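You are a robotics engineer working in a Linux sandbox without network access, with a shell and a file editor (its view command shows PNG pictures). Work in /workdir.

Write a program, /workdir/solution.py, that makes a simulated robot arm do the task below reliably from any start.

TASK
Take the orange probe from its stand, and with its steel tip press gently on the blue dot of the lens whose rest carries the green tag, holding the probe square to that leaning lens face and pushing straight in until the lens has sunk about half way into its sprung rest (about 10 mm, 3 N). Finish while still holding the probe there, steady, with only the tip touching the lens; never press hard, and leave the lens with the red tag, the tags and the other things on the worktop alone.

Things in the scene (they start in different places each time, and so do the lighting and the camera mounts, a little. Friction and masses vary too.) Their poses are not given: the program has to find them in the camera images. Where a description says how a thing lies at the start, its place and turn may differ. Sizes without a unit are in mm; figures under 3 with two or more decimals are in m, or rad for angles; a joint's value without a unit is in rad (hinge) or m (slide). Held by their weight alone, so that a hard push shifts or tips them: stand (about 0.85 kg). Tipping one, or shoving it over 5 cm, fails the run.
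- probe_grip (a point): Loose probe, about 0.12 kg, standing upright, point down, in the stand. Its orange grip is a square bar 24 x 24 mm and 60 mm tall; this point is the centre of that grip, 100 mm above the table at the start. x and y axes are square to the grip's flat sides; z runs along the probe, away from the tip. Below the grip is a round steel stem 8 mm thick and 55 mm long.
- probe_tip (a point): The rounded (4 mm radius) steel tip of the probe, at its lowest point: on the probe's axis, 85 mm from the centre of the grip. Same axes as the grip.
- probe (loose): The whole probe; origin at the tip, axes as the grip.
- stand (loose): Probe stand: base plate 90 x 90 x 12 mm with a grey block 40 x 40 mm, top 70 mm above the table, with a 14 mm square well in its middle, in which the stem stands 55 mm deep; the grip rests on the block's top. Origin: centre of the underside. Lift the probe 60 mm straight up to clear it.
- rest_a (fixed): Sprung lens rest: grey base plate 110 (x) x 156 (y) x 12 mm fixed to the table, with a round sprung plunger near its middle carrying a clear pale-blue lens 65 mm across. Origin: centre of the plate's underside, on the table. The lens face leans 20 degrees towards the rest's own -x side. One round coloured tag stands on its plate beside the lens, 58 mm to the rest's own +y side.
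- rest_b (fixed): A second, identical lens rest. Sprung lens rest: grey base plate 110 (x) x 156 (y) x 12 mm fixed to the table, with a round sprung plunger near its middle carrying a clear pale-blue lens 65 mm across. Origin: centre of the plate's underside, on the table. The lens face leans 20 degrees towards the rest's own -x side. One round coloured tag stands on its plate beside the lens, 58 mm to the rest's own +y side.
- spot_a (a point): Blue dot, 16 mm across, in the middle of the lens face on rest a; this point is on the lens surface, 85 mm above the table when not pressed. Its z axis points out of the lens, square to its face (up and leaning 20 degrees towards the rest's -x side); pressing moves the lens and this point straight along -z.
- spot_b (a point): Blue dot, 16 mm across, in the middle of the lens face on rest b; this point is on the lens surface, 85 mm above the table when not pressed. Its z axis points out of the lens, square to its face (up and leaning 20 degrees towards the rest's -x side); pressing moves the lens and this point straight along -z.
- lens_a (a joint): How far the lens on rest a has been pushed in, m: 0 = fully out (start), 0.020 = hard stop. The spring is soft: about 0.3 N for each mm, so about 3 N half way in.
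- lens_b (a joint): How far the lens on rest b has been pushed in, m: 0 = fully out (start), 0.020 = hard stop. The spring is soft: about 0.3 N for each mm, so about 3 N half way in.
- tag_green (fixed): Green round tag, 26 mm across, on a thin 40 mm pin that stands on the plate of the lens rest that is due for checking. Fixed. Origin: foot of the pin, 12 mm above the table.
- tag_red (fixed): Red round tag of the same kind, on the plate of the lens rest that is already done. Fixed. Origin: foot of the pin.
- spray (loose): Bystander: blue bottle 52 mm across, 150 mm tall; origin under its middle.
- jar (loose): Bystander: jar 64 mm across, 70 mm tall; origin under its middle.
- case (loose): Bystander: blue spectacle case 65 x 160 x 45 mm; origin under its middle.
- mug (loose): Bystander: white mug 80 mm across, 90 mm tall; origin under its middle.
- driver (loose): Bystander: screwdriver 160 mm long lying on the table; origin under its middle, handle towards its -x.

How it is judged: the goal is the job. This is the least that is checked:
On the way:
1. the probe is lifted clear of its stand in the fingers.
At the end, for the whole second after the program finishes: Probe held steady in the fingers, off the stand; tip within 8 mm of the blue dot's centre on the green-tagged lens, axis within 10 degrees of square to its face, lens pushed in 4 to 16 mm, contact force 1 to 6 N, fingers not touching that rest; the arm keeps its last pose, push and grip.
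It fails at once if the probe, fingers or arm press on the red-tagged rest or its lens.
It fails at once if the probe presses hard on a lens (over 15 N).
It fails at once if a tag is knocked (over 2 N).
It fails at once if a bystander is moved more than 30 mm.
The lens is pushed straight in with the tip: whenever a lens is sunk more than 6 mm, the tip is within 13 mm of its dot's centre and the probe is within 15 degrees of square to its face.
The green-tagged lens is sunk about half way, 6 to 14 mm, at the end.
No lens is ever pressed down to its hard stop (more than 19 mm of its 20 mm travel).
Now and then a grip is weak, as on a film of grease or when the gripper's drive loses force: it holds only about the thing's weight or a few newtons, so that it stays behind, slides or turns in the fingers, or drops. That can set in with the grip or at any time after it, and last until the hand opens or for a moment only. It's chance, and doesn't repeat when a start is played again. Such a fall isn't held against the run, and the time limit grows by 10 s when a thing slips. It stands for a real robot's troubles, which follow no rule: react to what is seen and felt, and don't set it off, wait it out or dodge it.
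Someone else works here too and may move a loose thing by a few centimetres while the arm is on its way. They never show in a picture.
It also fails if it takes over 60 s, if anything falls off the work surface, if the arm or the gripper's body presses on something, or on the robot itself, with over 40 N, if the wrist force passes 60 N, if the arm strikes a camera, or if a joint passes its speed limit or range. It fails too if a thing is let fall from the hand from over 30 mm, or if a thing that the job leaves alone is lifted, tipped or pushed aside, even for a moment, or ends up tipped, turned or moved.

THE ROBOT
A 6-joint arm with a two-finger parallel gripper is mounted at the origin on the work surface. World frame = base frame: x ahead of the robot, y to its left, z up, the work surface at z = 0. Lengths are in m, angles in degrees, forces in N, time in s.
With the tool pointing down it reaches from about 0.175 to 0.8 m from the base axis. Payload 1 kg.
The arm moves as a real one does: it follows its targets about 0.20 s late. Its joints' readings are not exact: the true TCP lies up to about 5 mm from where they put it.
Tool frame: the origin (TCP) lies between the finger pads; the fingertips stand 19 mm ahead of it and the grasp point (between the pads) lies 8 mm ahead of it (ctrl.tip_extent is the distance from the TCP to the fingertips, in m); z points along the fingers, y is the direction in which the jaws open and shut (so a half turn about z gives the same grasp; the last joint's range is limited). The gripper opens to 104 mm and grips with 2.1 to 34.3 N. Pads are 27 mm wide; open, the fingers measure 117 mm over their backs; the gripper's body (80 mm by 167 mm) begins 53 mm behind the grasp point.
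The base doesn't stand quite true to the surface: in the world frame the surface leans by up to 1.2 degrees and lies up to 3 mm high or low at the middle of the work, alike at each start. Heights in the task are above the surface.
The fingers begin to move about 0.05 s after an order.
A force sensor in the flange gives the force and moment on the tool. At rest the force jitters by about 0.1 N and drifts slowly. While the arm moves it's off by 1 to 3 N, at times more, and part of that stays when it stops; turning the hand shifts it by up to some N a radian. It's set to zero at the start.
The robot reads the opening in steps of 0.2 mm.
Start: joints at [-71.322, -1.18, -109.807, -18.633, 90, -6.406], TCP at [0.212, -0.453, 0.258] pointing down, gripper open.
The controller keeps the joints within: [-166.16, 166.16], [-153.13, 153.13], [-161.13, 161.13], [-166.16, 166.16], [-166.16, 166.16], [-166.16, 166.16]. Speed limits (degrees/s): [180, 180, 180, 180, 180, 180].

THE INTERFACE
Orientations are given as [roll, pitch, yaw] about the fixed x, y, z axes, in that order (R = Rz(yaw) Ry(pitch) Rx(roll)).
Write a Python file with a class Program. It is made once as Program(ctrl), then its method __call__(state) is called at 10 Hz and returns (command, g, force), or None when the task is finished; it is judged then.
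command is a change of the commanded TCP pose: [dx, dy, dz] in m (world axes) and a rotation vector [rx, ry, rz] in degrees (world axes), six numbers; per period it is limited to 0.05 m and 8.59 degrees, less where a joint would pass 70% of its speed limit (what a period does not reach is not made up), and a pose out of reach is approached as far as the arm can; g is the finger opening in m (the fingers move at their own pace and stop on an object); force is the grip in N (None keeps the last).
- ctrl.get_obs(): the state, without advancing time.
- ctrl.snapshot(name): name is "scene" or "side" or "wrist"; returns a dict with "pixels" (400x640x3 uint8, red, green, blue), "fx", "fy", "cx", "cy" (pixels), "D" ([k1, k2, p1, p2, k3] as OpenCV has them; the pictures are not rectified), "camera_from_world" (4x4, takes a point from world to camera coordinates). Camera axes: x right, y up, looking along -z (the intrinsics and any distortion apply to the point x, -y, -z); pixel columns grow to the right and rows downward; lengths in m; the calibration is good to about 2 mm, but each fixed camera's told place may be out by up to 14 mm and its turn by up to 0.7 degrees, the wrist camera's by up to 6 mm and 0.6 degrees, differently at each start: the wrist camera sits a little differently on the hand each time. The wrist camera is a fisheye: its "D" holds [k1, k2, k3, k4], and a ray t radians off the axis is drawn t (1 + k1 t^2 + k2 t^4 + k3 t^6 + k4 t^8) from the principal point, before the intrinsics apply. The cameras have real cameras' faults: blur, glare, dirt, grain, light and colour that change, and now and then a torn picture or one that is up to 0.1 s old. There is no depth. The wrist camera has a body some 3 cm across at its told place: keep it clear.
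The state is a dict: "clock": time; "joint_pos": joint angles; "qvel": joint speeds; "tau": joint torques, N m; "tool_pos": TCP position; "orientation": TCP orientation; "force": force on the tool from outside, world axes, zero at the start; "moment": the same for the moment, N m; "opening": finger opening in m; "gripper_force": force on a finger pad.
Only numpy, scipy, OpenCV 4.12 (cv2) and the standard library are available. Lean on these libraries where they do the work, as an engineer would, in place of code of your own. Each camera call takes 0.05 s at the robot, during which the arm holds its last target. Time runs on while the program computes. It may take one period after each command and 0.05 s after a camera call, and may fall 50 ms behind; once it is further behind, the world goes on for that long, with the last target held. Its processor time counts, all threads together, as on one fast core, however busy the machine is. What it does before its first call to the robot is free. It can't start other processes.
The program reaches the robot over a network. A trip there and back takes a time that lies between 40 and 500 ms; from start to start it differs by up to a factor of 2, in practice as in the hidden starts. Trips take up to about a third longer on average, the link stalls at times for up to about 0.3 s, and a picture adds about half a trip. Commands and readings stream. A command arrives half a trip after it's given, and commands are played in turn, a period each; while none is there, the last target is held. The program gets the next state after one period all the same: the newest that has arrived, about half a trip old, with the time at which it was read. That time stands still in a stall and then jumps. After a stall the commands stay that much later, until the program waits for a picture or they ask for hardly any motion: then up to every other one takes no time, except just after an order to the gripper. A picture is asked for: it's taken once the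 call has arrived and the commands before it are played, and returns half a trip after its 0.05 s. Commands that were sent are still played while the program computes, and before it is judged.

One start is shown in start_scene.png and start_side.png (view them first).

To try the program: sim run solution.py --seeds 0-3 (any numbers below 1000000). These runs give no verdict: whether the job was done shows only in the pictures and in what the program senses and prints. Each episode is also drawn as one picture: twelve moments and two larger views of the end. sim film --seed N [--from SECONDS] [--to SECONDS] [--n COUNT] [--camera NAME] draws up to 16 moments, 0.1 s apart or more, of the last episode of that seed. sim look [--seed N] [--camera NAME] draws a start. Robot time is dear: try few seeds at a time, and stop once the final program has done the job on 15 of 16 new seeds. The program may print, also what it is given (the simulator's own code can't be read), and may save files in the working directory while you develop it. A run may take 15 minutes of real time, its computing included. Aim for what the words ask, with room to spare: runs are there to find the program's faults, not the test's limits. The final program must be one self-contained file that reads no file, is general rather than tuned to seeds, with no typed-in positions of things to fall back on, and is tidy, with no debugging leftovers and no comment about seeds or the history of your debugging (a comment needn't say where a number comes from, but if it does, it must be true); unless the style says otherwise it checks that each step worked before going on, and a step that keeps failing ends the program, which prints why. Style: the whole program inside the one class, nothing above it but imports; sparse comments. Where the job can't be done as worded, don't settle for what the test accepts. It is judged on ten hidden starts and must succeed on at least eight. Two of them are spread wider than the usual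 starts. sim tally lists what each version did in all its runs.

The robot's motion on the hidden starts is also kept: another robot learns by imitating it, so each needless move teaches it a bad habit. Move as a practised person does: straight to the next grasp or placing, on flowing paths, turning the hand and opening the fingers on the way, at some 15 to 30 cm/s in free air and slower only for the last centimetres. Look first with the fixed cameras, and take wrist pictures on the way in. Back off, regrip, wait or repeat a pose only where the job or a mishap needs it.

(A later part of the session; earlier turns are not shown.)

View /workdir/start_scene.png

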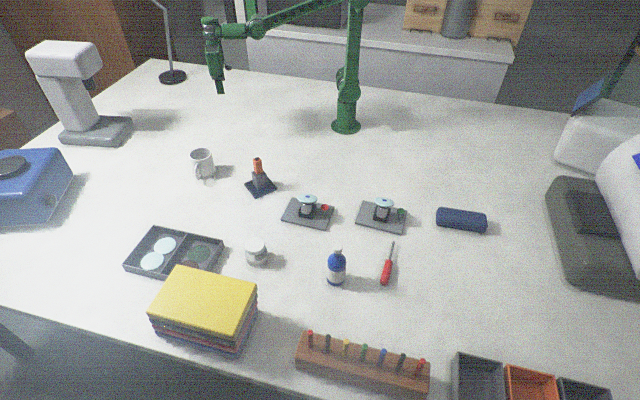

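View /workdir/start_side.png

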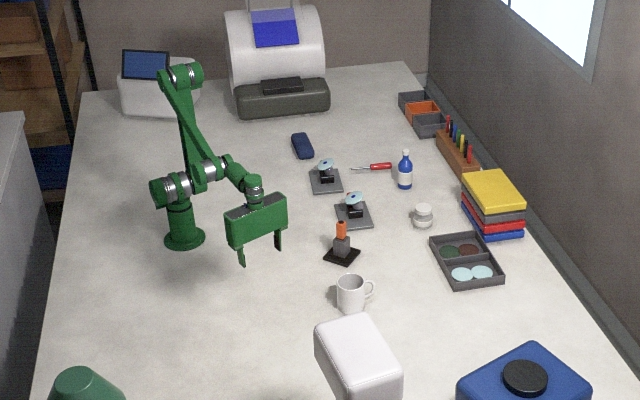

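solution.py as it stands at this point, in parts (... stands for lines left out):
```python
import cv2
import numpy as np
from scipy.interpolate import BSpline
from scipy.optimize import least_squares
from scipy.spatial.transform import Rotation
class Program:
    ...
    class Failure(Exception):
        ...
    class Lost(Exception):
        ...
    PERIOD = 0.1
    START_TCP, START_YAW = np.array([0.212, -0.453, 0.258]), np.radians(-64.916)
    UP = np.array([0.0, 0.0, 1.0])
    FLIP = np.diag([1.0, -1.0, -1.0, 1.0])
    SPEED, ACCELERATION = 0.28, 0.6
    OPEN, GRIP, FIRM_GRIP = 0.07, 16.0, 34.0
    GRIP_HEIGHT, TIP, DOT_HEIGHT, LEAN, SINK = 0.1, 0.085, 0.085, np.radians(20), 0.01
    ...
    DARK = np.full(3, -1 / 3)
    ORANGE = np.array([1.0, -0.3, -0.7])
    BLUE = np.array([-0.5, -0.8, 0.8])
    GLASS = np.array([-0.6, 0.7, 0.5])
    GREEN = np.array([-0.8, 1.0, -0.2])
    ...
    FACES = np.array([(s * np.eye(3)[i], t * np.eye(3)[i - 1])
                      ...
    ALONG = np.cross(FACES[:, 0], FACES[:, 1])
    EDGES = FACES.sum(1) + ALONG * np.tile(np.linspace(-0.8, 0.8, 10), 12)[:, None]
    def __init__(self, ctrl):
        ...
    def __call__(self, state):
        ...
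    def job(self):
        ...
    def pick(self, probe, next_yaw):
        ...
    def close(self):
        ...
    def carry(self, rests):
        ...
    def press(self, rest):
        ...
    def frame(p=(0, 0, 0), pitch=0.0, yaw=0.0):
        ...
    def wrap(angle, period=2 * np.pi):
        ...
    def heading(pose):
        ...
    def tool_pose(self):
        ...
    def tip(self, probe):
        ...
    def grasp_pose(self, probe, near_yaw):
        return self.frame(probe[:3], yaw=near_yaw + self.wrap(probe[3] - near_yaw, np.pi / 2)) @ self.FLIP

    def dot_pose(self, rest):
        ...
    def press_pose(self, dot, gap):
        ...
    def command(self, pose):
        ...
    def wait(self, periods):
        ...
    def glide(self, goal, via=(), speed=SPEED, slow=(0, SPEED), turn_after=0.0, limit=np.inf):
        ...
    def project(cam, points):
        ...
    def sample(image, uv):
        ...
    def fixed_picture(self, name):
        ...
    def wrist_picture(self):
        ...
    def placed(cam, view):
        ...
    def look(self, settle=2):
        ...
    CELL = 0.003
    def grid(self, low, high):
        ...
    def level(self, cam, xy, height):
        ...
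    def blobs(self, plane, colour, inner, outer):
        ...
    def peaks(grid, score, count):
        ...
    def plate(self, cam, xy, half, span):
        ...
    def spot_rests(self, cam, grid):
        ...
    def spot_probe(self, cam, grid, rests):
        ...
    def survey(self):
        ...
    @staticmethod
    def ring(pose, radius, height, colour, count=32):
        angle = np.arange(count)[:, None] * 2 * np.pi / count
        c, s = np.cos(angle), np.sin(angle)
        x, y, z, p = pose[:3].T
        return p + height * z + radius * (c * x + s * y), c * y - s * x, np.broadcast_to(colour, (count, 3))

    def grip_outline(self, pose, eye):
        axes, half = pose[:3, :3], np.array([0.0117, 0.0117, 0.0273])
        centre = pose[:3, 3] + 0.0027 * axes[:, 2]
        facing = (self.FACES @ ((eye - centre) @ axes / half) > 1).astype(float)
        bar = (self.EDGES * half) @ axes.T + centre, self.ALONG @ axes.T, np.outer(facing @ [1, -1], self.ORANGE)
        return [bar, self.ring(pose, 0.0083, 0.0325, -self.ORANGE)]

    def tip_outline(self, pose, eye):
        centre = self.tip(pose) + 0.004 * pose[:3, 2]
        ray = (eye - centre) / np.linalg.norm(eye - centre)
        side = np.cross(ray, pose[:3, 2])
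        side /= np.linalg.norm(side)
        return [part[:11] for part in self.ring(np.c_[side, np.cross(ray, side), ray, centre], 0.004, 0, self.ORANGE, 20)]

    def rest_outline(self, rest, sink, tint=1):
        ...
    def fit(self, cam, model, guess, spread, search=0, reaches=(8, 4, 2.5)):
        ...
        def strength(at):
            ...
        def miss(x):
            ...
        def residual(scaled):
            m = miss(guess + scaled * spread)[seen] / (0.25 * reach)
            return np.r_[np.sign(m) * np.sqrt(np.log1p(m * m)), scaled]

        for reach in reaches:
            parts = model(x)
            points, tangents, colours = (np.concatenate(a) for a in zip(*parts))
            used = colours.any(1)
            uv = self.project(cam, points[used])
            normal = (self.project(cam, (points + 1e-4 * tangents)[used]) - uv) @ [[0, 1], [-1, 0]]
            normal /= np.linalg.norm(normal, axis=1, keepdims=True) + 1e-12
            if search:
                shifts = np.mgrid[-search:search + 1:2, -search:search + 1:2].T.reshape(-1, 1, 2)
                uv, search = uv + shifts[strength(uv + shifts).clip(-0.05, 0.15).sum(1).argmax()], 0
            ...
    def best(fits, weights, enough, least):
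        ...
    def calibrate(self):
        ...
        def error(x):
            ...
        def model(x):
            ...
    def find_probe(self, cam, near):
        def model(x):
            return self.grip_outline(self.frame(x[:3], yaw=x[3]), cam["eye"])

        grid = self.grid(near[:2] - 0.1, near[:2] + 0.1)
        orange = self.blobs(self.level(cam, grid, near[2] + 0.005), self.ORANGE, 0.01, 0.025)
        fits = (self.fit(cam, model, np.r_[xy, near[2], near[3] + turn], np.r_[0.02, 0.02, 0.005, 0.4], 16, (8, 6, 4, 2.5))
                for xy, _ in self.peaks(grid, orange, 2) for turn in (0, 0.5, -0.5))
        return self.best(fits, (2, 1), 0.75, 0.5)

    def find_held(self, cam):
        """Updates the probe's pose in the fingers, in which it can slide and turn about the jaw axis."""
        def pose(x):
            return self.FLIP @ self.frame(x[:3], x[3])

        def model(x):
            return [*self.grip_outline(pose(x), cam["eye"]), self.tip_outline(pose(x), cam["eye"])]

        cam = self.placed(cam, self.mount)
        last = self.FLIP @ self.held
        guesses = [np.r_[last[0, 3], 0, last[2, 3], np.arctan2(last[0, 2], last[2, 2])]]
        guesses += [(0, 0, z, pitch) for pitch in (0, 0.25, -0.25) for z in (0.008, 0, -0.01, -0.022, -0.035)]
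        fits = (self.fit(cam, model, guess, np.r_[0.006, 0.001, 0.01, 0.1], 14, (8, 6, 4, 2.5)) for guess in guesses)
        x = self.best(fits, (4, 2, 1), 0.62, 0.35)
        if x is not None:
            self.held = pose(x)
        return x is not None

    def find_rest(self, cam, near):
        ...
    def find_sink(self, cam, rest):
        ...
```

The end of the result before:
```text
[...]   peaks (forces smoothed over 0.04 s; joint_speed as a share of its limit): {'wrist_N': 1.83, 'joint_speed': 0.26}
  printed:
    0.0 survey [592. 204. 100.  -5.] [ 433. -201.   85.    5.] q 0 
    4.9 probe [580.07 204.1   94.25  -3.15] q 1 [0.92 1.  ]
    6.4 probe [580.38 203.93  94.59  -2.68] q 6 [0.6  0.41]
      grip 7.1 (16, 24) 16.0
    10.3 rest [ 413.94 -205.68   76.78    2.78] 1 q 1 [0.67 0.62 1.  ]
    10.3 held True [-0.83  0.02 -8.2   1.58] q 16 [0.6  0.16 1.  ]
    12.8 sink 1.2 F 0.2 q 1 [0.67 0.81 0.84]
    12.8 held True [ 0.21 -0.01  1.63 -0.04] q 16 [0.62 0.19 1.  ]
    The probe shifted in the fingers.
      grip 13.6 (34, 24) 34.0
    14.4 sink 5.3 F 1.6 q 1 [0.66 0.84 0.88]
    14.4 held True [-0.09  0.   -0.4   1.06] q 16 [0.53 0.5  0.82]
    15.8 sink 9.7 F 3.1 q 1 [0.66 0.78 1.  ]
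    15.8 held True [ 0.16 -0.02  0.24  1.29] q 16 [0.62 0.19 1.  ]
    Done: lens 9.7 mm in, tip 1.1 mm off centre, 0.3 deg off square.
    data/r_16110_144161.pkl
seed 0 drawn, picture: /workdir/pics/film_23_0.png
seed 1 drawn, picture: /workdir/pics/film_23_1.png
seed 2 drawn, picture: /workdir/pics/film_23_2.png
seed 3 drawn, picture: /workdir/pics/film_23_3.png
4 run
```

```bash
cd /workdir; cat > off.py <<'E'
import pickle,glob,numpy as np,cv2,time
from solution import *
np.set_printoptions(precision=2,suppress=True,linewidth=200)
def enh(a): return np.clip(255*(a/np.percentile(a,98))**0.7,0,255).astype(np.uint8)
def load(f):
    log,pics,told,mount=pickle.load(open(f,'rb'))
    class C:
        def snapshot(s,n): return s.c
        def get_obs(s): return s.st
    P=Program(C());P.told_mount,P.mount=told,mount;out=[]
    for n,c,st in pics:
        if n!='wrist': continue
        P.ctrl.c,P.ctrl.st=c,st
        cam=P.wrist_picture();cam['tool']=np.linalg.inv(cam['camera_from_world'])@told;cam['st']=st
        out.append(P.placed(cam,mount@np.linalg.inv(cam['tool'])))
    return P,out[1:],log,pics
def show(P,cam,parts,box,k):
    x0,y0,x1,y1=box
    im=cv2.resize(enh(cam['pixels'])[y0:y1,x0:x1],None,fx=k,fy=k,interpolation=cv2.INTER_CUBIC)
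    for p,_,w in parts:
        for u in P.project(cam,p[np.any(w,1)]): cv2.circle(im,tuple(((u-[x0,y0]+.5)*k).astype(int).tolist()),2,(0,255,255),-1)
    return im
E
cat > t4.py <<'E'
from off import *
A=[];B=[]
for f in sorted(glob.glob('data/r_*')):
    P,c,_,_=load(f);P.held=P.FLIP;P.find_held(c[2]);cam=P.placed(c[2],P.mount)
    A.append(show(P,cam,[*P.grip_outline(P.held,cam['eye']),P.tip_outline(P.held,cam['eye'])],(255,195,375,395),4))
    t=cam['image']@P.ORANGE;B.append(cv2.resize(np.dstack([np.clip(t*200+60,0,255).astype(np.uint8)]*3)[195:395,255:375],None,fx=4,fy=4,interpolation=cv2.INTER_NEAREST))
cv2.imwrite('a.png',np.vstack([np.hstack(A),np.hstack(B)])[...,::-1])
E
python3 t4.py
```

View /workdir/a.png

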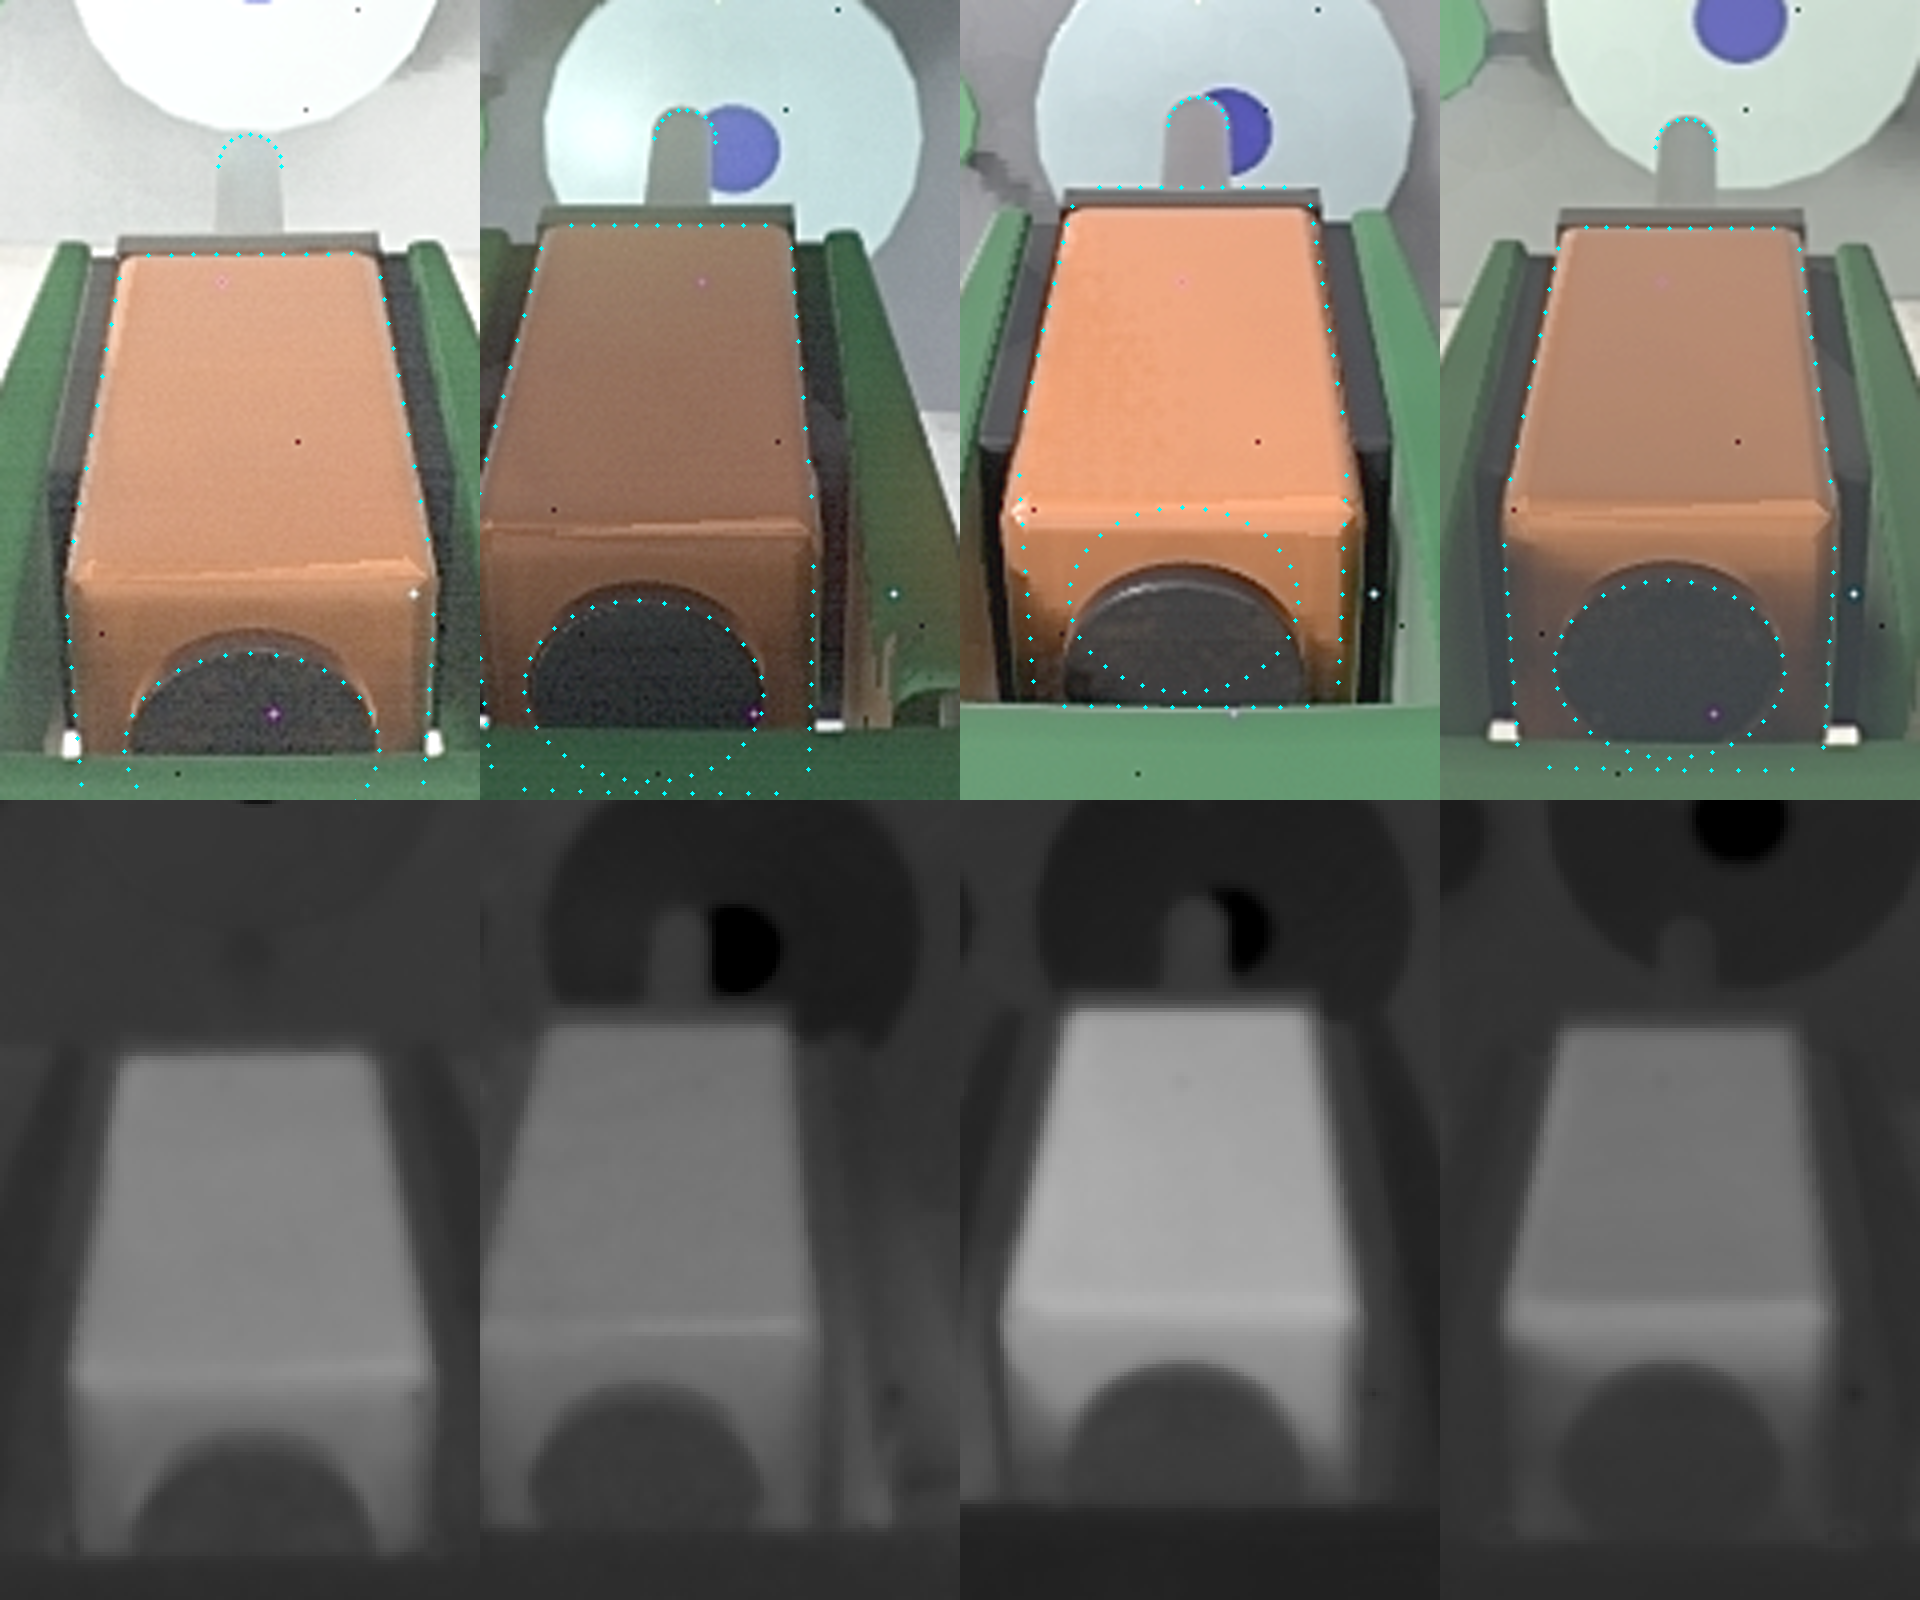

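```bash
cd /workdir; python3 - <<'E'
s=open('solution.py').read()
a=s.index('    def grip_outline');b=s.index('    def tip_outline')
s=s[:a]+'''    def grip_outline(self, pose, eye, close):
        """The orange bar and its cap. From close by the gripper's body hides the far half of the top."""
        axes, half = pose[:3, :3], np.array([self.W, self.W, self.H])
        centre = pose[:3, 3] + (0.03 - half[2]) * axes[:, 2]
        view = (eye - centre) @ axes
        outline = (self.FACES @ (view / half) > 1) @ [1, -1]
        rim, tangents, _ = self.ring(pose, self.CR, self.CZ, 0)
        far = (rim - centre) @ axes[:, :2] @ view[:2] < 0
        if close:
            outline[(self.EDGES[:, 2] == 1) & (self.EDGES[:, :2] @ view[:2] < 0)] = 0
        return [((self.EDGES * half) @ axes.T + centre, self.ALONG @ axes.T, np.outer(outline, self.ORANGE)),
                (rim + np.outer(far, self.CH * axes[:, 2]), tangents, np.outer(~(far & close), -self.ORANGE))]

    W,H,CR,CZ,CH=.0117,.0273,.0083,.03,.002

'''+s[b:]
s=s.replace('self.grip_outline(self.frame(x[:3], yaw=x[3]), cam["eye"])','self.grip_outline(self.frame(x[:3], yaw=x[3]), cam["eye"], cam["tool"][2, 3] < near[2] + 0.03)')
s=s.replace('self.grip_outline(pose(x), cam["eye"])','self.grip_outline(pose(x), cam["eye"], True)')
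s=s.replace('strength(uv + shifts).clip(-0.05, 0.15).sum(1)','np.sqrt(strength(uv + shifts).clip(0.01, 1)).sum(1)')
open('solution.py','w').write(s)
E
cat > t5.py <<'E'
from off import *
import sys
runs=[load(f) for f in sorted(glob.glob('data/r_*'))]
def geo(P,cam,x0,close,held=False):
    def model(x):
        P.W,P.H,P.CR,P.CZ,P.CH=x[5:]
        T=P.FLIP@P.frame(x[:3],x[4]) if held else P.frame(x[:3],yaw=x[3])
        return P.grip_outline(T,cam['eye'],close)+([P.tip_outline(T,cam['eye'])] if held else [])
    g=np.r_[P.W,P.H,P.CR,P.CZ,P.CH]
    x,q=P.fit(cam,model,np.r_[x0,0,g],np.r_[.01,.01,1e-5 if not held else .01,.1,.01,.002 if not held else 1e-5,.003,.001,1e-5,.002]);P.W,P.H,P.CR,P.CZ,P.CH=g
    return x[5:]*1e3,q
for P,c,_,_ in runs:
    T=c[1]['tool'];near=np.r_[T[:2,3],.1,P.heading(T)]
    a=P.find_probe(c[0],near);b=P.find_probe(c[1],a)
    print(a[:3]*1e3,b[:3]*1e3,np.degrees([a[3],b[3]]))
    print('   geo',*geo(P,c[0],b,False),*geo(P,c[1],b,True))
    P.held=P.FLIP
    for cam in c[2:]:
        t=time.time();P.find_held(cam);h=P.FLIP@P.held;print('   ',(T@P.held)[:3,3]*1e3,np.degrees(h[0,2]),'%.2f'%(time.time()-t),*geo(P,P.placed(cam,P.mount),np.r_[h[:3,3],0],True,True))
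E
python3 t5.py
```

```text
[490.37 262.66  89.28] [491.3  261.73  96.38] [-42.23 -41.62]
   geo [11.58 24.78  7.59 30.    3.11] [0.88 0.97] [11.72 27.38  7.82 30.    2.  ] [1.   0.62]
    [491.98 260.96 101.45] 1.086656898421006 0.02 [11.7  26.44  7.77 30.    2.  ] [0.97 0.56 0.  ]
    [491.85 261.12 100.99] 0.7655350753347898 0.02 [11.7  26.62  7.68 30.    2.  ] [0.97 0.62 1.  ]
    [491.69 261.32 100.56] 0.6750717640436444 0.02 [11.7  26.61  7.63 30.    2.  ] [1.   0.75 1.  ]
[458.48 355.13  96.81] [459.4  355.38  98.74] [21.66 22.17]
   geo [11.65 26.76  7.65 30.    3.42] [0.97 0.97] [11.62 27.1   7.41 30.    2.  ] [0.88 0.62]
    [459.03 355.48 102.67] -0.11892902959647993 0.02 [11.7  27.09  7.64 30.    2.  ] [0.88 0.81 1.  ]
    [459.05 355.49 102.59] -0.2593326504213498 0.02 [11.7  26.71  7.5  30.    2.  ] [0.85 0.75 0.91]
    [459.02 355.49 102.53] -0.29865556730453835 0.02 [11.7  26.76  7.63 30.    2.  ] [0.88 0.75 0.91]
[579.32 204.29  93.11] [580.48 203.95  96.29] [-3.31 -2.96]
   geo [11.72 25.83  7.57 30.    3.82] [0.93 0.97] [11.69 26.7   7.77 30.    2.  ] [0.93 1.  ]
    [580.09 204.25  99.59] 0.003000256817439724 0.01 [11.7  27.06  8.07 30.    2.  ] [0.88 0.94 1.  ]
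    [580.09 204.23  99.58] -0.013177346925988874 0.01 [11.7  27.04  8.07 30.    2.  ] [0.88 0.94 1.  ]
    [580.23 204.21  99.97] 0.22391314430611653 0.01 [11.7  27.31  8.04 30.    2.  ] [0.93 0.88 1.  ]
    [580.02 204.27  99.54] 0.008128333009812425 0.01 [11.7  27.18  8.05 30.    2.  ] [0.88 0.94 1.  ]
[486.44 -57.21  85.03] [488.51 -57.88  92.33] [-47.61 -45.74]
   geo [11.55 24.97  7.81 30.    2.94] [0.83 0.97] [11.59 25.14  7.4  30.    2.  ] [0.95 0.88]
    [488.44 -58.24  90.21] 0.5423609995091163 0.02 [11.7  26.61  7.58 30.    2.  ] [0.82 0.75 1.  ]
    [488.38 -58.21  90.04] 0.4571868098775206 0.02 [11.7  26.7   7.84 30.    2.  ] [0.88 0.88 0.73]
    [488.35 -58.17  89.98] 0.4608611770288237 0.02 [11.7  26.69  7.79 30.    2.  ] [0.85 0.88 0.82]
```

```bash
cd /workdir; cat > t6.py <<'E'
from off import *
runs=[load(f) for f in sorted(glob.glob('data/r_*'))]
for g in ((.0117,.0267,.0077,.03,.0033),(.0115,.0263,.0078,.03,.003),(.0117,.0263,.0079,.0295,.0035)):
  Program.W,Program.H,Program.CR,Program.CZ,Program.CH=g;print(g);A=[];B=[]
  for P,c,_,_ in runs:
    T=c[1]['tool'];near=np.r_[T[:2,3],.1,P.heading(T)]
    a=P.find_probe(c[0],near);b=P.find_probe(c[1],a);P.held=P.FLIP;P.find_held(c[2])
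    print(a[:3]*1e3,b[:3]*1e3,(T@P.held)[:3,3]*1e3,np.degrees([a[3],b[3]]))
    u=P.project(c[0],a[:3]).astype(int)
    A.append(show(P,c[0],P.grip_outline(P.frame(a[:3],yaw=a[3]),c[0]['eye'],False),(u[0]-40,u[1]-50,u[0]+40,u[1]+55),6))
    B.append(show(P,c[0],P.grip_outline(P.frame(b[:3],yaw=b[3]),c[0]['eye'],False),(u[0]-40,u[1]-50,u[0]+40,u[1]+55),6))
cv2.imwrite('a.png',np.vstack([np.hstack(A),np.hstack(B)])[...,::-1])
E
python3 t6.py
```

View /workdir/a.png

```text
(0.0117, 0.0267, 0.0077, 0.03, 0.0033)
[490.99 261.8   92.18] [491.42 261.58  95.52] [492.23 260.75 101.06] [-41.5  -41.33]
[459.32 355.36  98.34] [459.66 355.51  98.17] [459.45 355.58 102.47] [21.58 22.1 ]
[580.33 204.08  95.14] [580.99 203.84  96.07] [580.48 204.18  99.32] [-3.27 -3.24]
[488.3  -58.24  89.83] [488.64 -57.98  91.17] [488.59 -58.44  89.69] [-46.03 -45.58]
(0.0115, 0.0263, 0.0078, 0.03, 0.003)
[491.36 261.36  93.99] [492.42 260.75  97.34] [493.07 260.02 102.5 ] [-41.52 -41.62]
[460.6  355.73 101.  ] [460.93 355.89 100.21] [460.69 355.93 104.39] [21.64 22.2 ]
[581.36 203.98  97.5 ] [582.15 203.75  98.01] [581.73 204.05 101.46] [-3.41 -2.84]
[488.51 -58.48  90.8 ] [489.53 -59.07  93.25] [489.57 -59.52  92.14] [-46.91 -45.37]
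(0.0117, 0.0263, 0.0079, 0.0295, 0.0035)
[490.83 261.95  91.5 ] [491.76 261.16  96.61] [492.23 260.75 100.97] [-41.54 -40.61]
[459.66 355.46  98.88] [460.64 355.95 100.28] [459.64 355.61 102.79] [21.55 22.31]
[580.44 204.08  95.33] [581.27 203.77  97.27] [580.6  204.14 100.06] [-3.45 -1.95]
[487.63 -57.91  88.17] [488.93 -58.36  91.64] [488.77 -58.68  90.63] [-46.81 -45.4 ]
```

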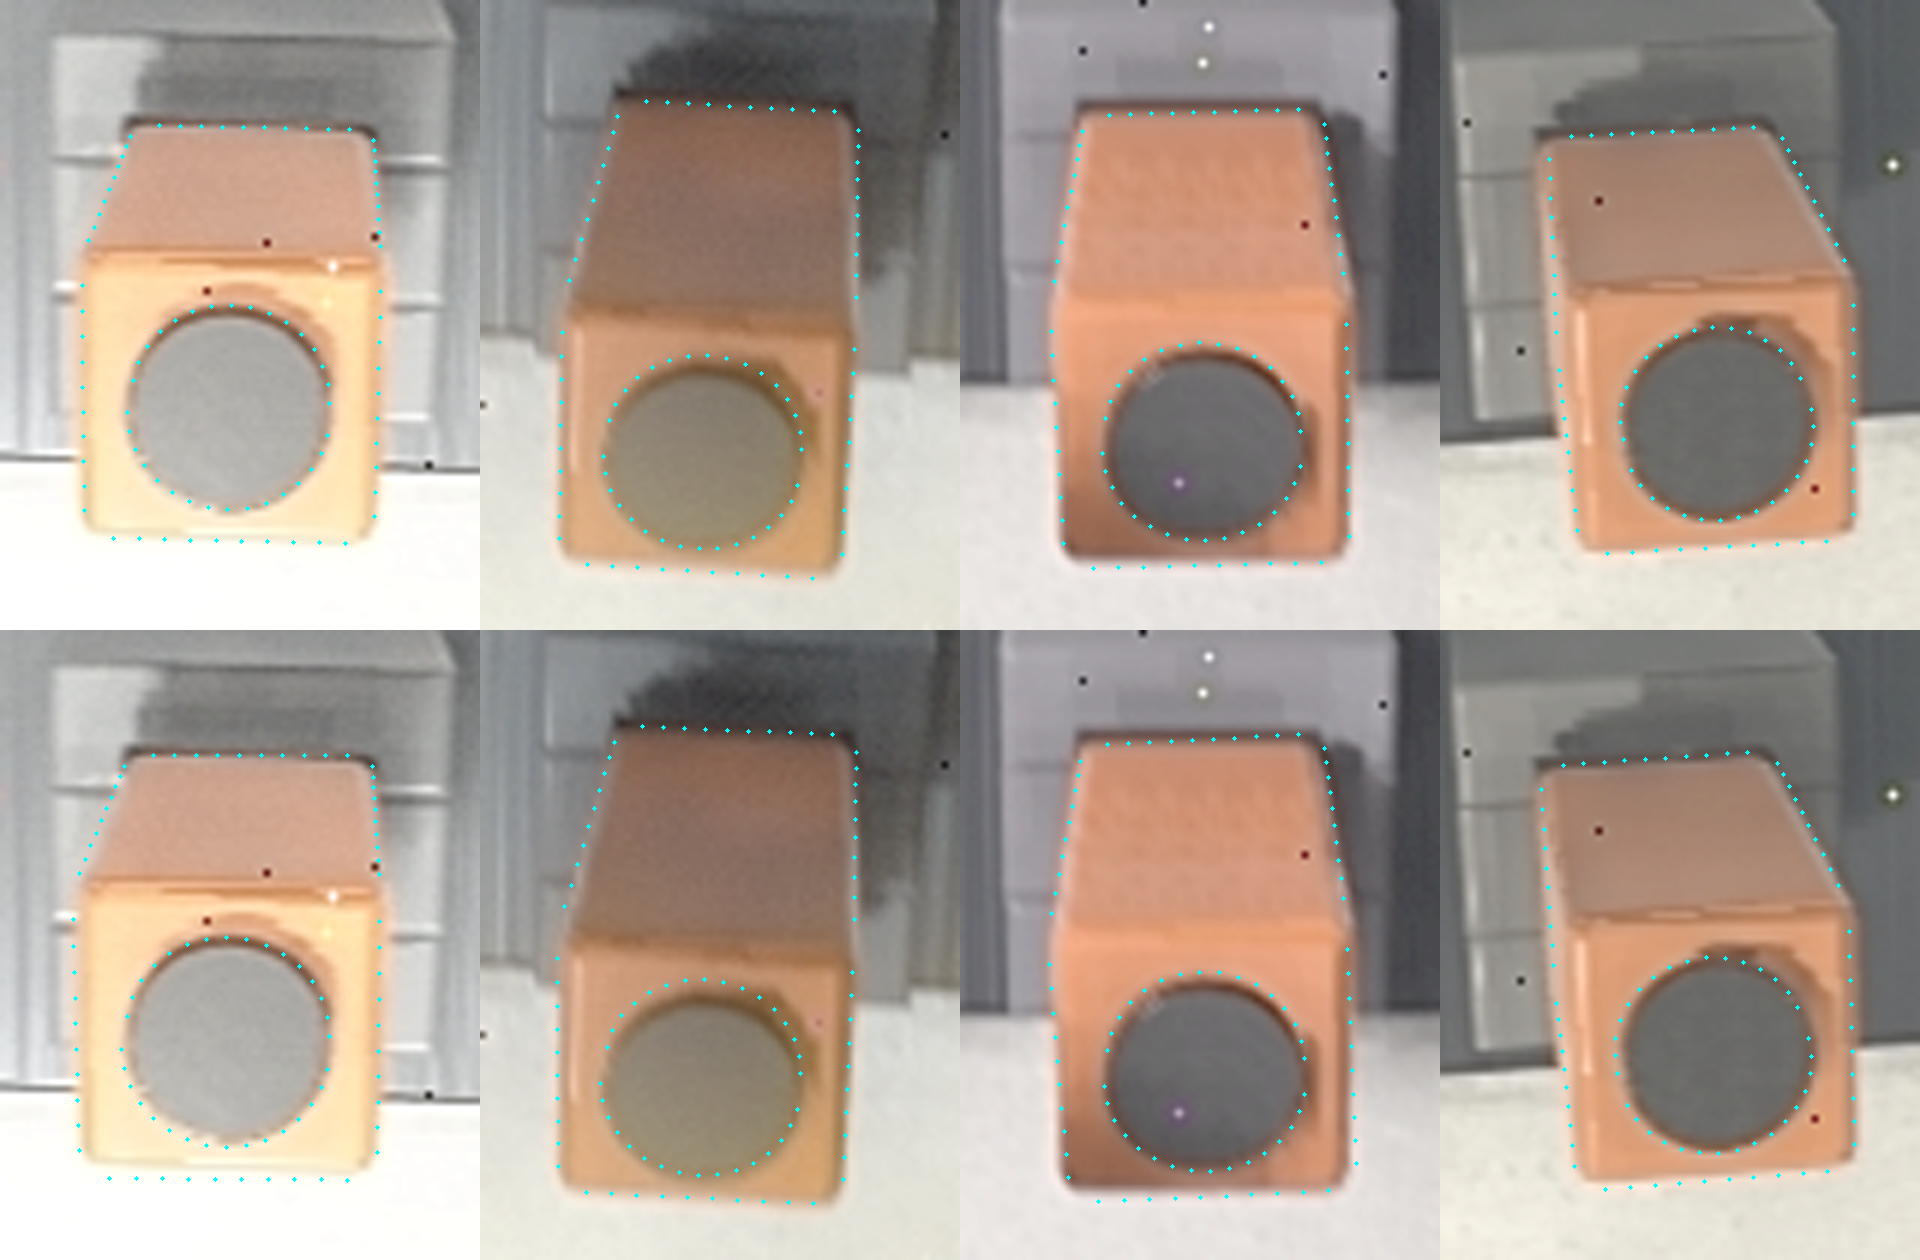

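```bash
cd /workdir; python3 - <<'E'
s=open('solution.py').read()
s=s.replace('''    W,H,CR,CZ,CH=.0117,.0273,.0083,.03,.002

''','').replace('[self.W, self.W, self.H]','[0.0117, 0.0117, 0.0267]').replace('self.CR, self.CZ','0.0077, 0.03').replace('self.CH','0.0033')
s=s.replace('''        return self.frame(probe[:3], yaw=near_yaw + self.wrap(probe[3] - near_yaw, np.pi / 2)) @ self.FLIP''','''        yaw = near_yaw + self.wrap(probe[3] - near_yaw, np.pi / 2)
        return self.frame(probe[:3] + 0.003 * self.UP, yaw=yaw) @ self.FLIP''')
s=s.replace('self.best(fits, (2, 1), 0.75, 0.5)','self.best(fits, (2, 1), 0.7, 0.5)').replace('(4, 2, 1), 0.62, 0.35','(4, 2, 1), 0.68, 0.4')
open('solution.py','w').write(s)
E
cat solution.py devtail.py > dev.py; sim run dev.py --seeds 4-11 | grep -v drawn
```

```text
seed 4: ran (13.68 s, 0.33 s of it while the program computed)
  peaks (forces smoothed over 0.04 s; joint_speed as a share of its limit): {'wrist_N': 2.16, 'joint_speed': 0.52}
  printed:
    0.0 survey [487. 111. 100.  30.] [ 520. -207.   85.  -10.] q 0 
    4.7 probe [493.32 112.24  93.62  28.09] q 1 [0.8 1. ]
    6.5 probe [493.79 112.7   94.09  28.93] q 1 [1.   0.75]
      grip 7.1 (16, 24) 16.0
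    9.9 rest [ 526.22 -200.62   75.58  -11.22] 1 q 1 [0.95 1.   1.  ]
    9.9 held True [-0.26 -0.02 -1.13 -0.13] q 1 [0.95 0.88 0.  ]
    12.2 sink 9.3 F 1.9 q 1 [0.66 0.88 1.  ]
    12.2 held True [-0.33 -0.04 -1.31 -0.17] q 1 [0.97 0.88 0.09]
    Done: lens 9.3 mm in, tip 0.3 mm off centre, 0.1 deg off square.
    data/r_17184_246723.pkl
seed 5: ran (12.35 s, 0.36 s of it while the program computed)
  peaks (forces smoothed over 0.04 s; joint_speed as a share of its limit): {'wrist_N': 1.99, 'joint_speed': 0.2}
  printed:
    0.0 survey [ 505. -327.  100.  -40.] [562.  39.  85.  -5.] q 0 
    3.5 probe [ 495.41 -321.61   84.78  -40.74] q 1 [0.92 1.  ]
    5.2 probe [ 495.02 -321.33   84.17  -40.62] q 1 [0.85 0.75]
      grip 5.9 (16, 24) 16.0
    8.8 rest [558.39  47.96  80.67  -7.39] 1 q 1 [0.83 1.   1.  ]
    8.8 held True [ 0.95 -0.43  0.47  0.4 ] q 1 [0.9  0.94 0.18]
    10.9 sink 9.1 F 3.3 q 1 [0.66 0.84 1.  ]
    10.9 held True [ 0.75 -0.36 -0.3   0.43] q 1 [0.95 0.75 0.64]
    Done: lens 9.1 mm in, tip 0.5 mm off centre, 0.0 deg off square.
    data/r_17184_149472.pkl
seed 6: ran (14.62 s, 1.63 s of it while the program computed)
  peaks (forces smoothed over 0.04 s; joint_speed as a share of its limit): {'wrist_N': 2.01, 'joint_speed': 0.28}
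  printed:
    0.0 survey [ 556. -174.  100.   25.] [433.  18.  85.  -5.] q 0 
    3.6 probe [ 533.72 -175.44   88.74   26.79] q 1 [0.67 1.  ]
    5.3 probe [ 533.63 -174.92   89.07   22.47] q 1 [0.95 0.81]
      grip 5.9 (16, 25) 16.0
    8.7 rest [417.16  19.44  80.6   -3.98] 1 q 1 [0.77 0.81 1.  ]
    8.7 held True [-0.98 -0.3  -4.26  1.28] q 16 [0.68 0.69 0.64]
    11.2 sink 5.2 F 1.1 q 1 [0.67 0.81 1.  ]
    11.2 held True [-0.32 -0.55 -2.98  1.46] q 16 [0.47 0.75 0.36]
    12.7 sink 9.9 F 3.3 q 1 [0.66 0.81 1.  ]
    12.7 held True [-0.38 -0.46 -2.52  0.2 ] q 16 [0.8  0.62 0.  ]
    Done: lens 9.9 mm in, tip 2.1 mm off centre, 1.1 deg off square.
    data/r_17187_176563.pkl
seed 7: ran (15.02 s, 0.38 s of it while the program computed)
  peaks (forces smoothed over 0.04 s; joint_speed as a share of its limit): {'wrist_N': 2.0, 'joint_speed': 0.26}
  printed:
    0.0 survey [451. 297. 100.  -5.] [634. -27.  85. -10.] q 0 
    5.2 probe [457.6  285.04  96.28  -5.42] q 1 [0.95 1.  ]
    6.8 probe [458.16 285.42  96.49  -5.58] q 1 [0.97 1.  ]
      grip 7.4 (1, 25) 16.0
      grip 7.5 (16, 24) 16.0
    10.2 rest [639.64 -36.2   78.59  -9.37] 1 q 1 [0.94 1.   1.  ]
    10.2 held True [ 0.66  0.08 -2.74  0.49] q 1 [0.97 0.94 0.55]
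    12.6 sink 6.6 F 3.4 q 1 [0.69 0.81 1.  ]
    12.6 held True [ 0.97  0.01 -2.06  0.74] q 1 [0.97 1.   1.  ]
    13.6 sink 10.7 F 4.5 q 1 [0.69 0.81 1.  ]
    13.6 held True [ 1.14 -0.03 -1.73  0.74] q 1 [0.93 1.   1.  ]
    Done: lens 10.7 mm in, tip 0.3 mm off centre, 0.2 deg off square.
    data/r_17186_152747.pkl
seed 8: ran (14.44 s, 0.34 s of it while the program computed)
  peaks (forces smoothed over 0.04 s; joint_speed as a share of its limit): {'wrist_N': 2.0, 'joint_speed': 0.26}
  printed:
    0.0 survey [ 601. -306.  100.  -20.] [490.  12.  85.  -5.] q 0 
    4.1 probe [ 572.31 -312.09   87.77  -16.45] q 1 [0.77 1.  ]
    5.9 probe [ 571.67 -312.18   86.36  -18.06] q 1 [0.7  0.94]
      grip 6.5 (16, 25) 16.0
    9.6 rest [463.79  13.34  80.05  -4.29] 1 q 1 [0.62 0.41 1.  ]
    9.6 held True [-0.73 -0.54 -4.75  0.54] q 1 [0.88 0.75 0.27]
    11.9 sink 6.3 F 2.1 q 1 [0.7  0.88 1.  ]
    11.9 held True [-0.93 -0.52 -5.09  0.49] q 1 [0.85 0.75 0.27]
    13.0 sink 10.1 F 3.0 q 1 [0.7  0.84 1.  ]
    13.0 held True [-1.02 -0.51 -5.24  0.42] q 1 [0.8  0.75 0.27]
    Done: lens 10.1 mm in, tip 0.4 mm off centre, 0.1 deg off square.
    data/r_17196_197977.pkl
seed 9: ran (15.32 s, 0.37 s of it while the program computed)
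  peaks (forces smoothed over 0.04 s; joint_speed as a share of its limit): {'wrist_N': 2.41, 'joint_speed': 0.46}
  printed:
    0.0 survey [610. 213. 100.  40.] [466.  30.  85.  10.] q 0 
    5.3 probe [610.42 202.82  95.6   45.96] q 1 [0.97 0.91]
    7.0 probe [610.12 203.75  95.    46.58] q 1 [1.   0.88]
      grip 7.7 (16, 24) 16.0
    10.5 rest [461.38  23.5   79.85   9.31] 1 q 1 [0.81 1.   0.97]
    10.5 held True [-0.43  0.01 -3.01  0.46] q 1 [0.93 0.62 0.91]
    12.8 sink 7.2 F 3.1 q 1 [0.67 0.84 1.  ]
    12.8 held True [-0.37 -0.03 -2.81  0.5 ] q 1 [0.95 0.69 0.73]
    13.9 sink 10.1 F 3.1 q 1 [0.67 0.88 1.  ]
    13.9 held True [-0.39 -0.01 -2.85  0.57] q 1 [0.93 0.62 0.73]
    Done: lens 10.1 mm in, tip 0.5 mm off centre, 0.1 deg off square.
    data/r_17196_175327.pkl
seed 10: ran (16.15 s, 0.4 s of it while the program computed)
  peaks (forces smoothed over 0.04 s; joint_speed as a share of its limit): {'wrist_N': 2.01, 'joint_speed': 0.24}
  printed:
    0.0 survey [619. 210. 100.  -5.] [ 628. -267.   85.   15.] q 0 
    5.5 probe [611.1  192.69  96.19  -2.47] q 1 [0.87 0.91]
    7.2 probe [610.88 192.45  96.    -4.55] q 4 [0.93 0.75]
      grip 7.9 (16, 24) 16.0
    11.3 rest [ 615.73 -284.72   74.66   11.67] 1 q 1 [0.77 1.   1.  ]
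    11.3 held True [-0.26 -0.31 -3.64  0.42] q 1 [0.85 0.62 0.45]
    13.5 sink 6.8 F 1.8 q 1 [0.69 0.84 1.  ]
    13.5 held True [-0.33 -0.34 -3.88  0.09] q 1 [0.88 0.69 0.55]
    14.7 sink 10.1 F 2.9 q 1 [0.7  0.88 1.  ]
    14.7 held True [-0.34 -0.33 -3.83  0.14] q 1 [0.88 0.75 0.55]
    Done: lens 10.1 mm in, tip 0.3 mm off centre, 0.3 deg off square.
    data/r_17198_136231.pkl
seed 11: ran (13.8 s, 0.3 s of it while the program computed)
  peaks (forces smoothed over 0.04 s; joint_speed as a share of its limit): {'wrist_N': 2.25, 'joint_speed': 0.34}
  printed:
    0.0 survey [ 397. -306.  100.   10.] [559.  42.  85. -15.] q 0 
    3.7 probe [ 389.5  -302.07   87.55   11.07] q 1 [1. 1.]
    5.5 probe [ 388.06 -302.54   87.5    13.5 ] q 1 [0.65 1.  ]
      grip 6.1 (16, 24) 16.0
    9.1 rest [560.65  53.06  80.1  -12.47] 1 q 1 [0.94 1.   1.  ]
    9.1 held True [-0.58 -0.21 -4.69 -0.5 ] q 1 [0.9  0.81 0.  ]
    11.3 sink 7.0 F 2.0 q 1 [0.72 0.81 1.  ]
    11.3 held True [-1.   -0.07 -5.43 -0.64] q 1 [0.82 0.75 0.55]
    12.4 sink 9.9 F 3.2 q 1 [0.7  0.81 1.  ]
    12.4 held True [-0.75 -0.09 -4.98 -0.65] q 1 [0.85 0.81 0.55]
    Done: lens 9.9 mm in, tip 0.4 mm off centre, 0.2 deg off square.
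    data/r_17198_165985.pkl
8 run
```

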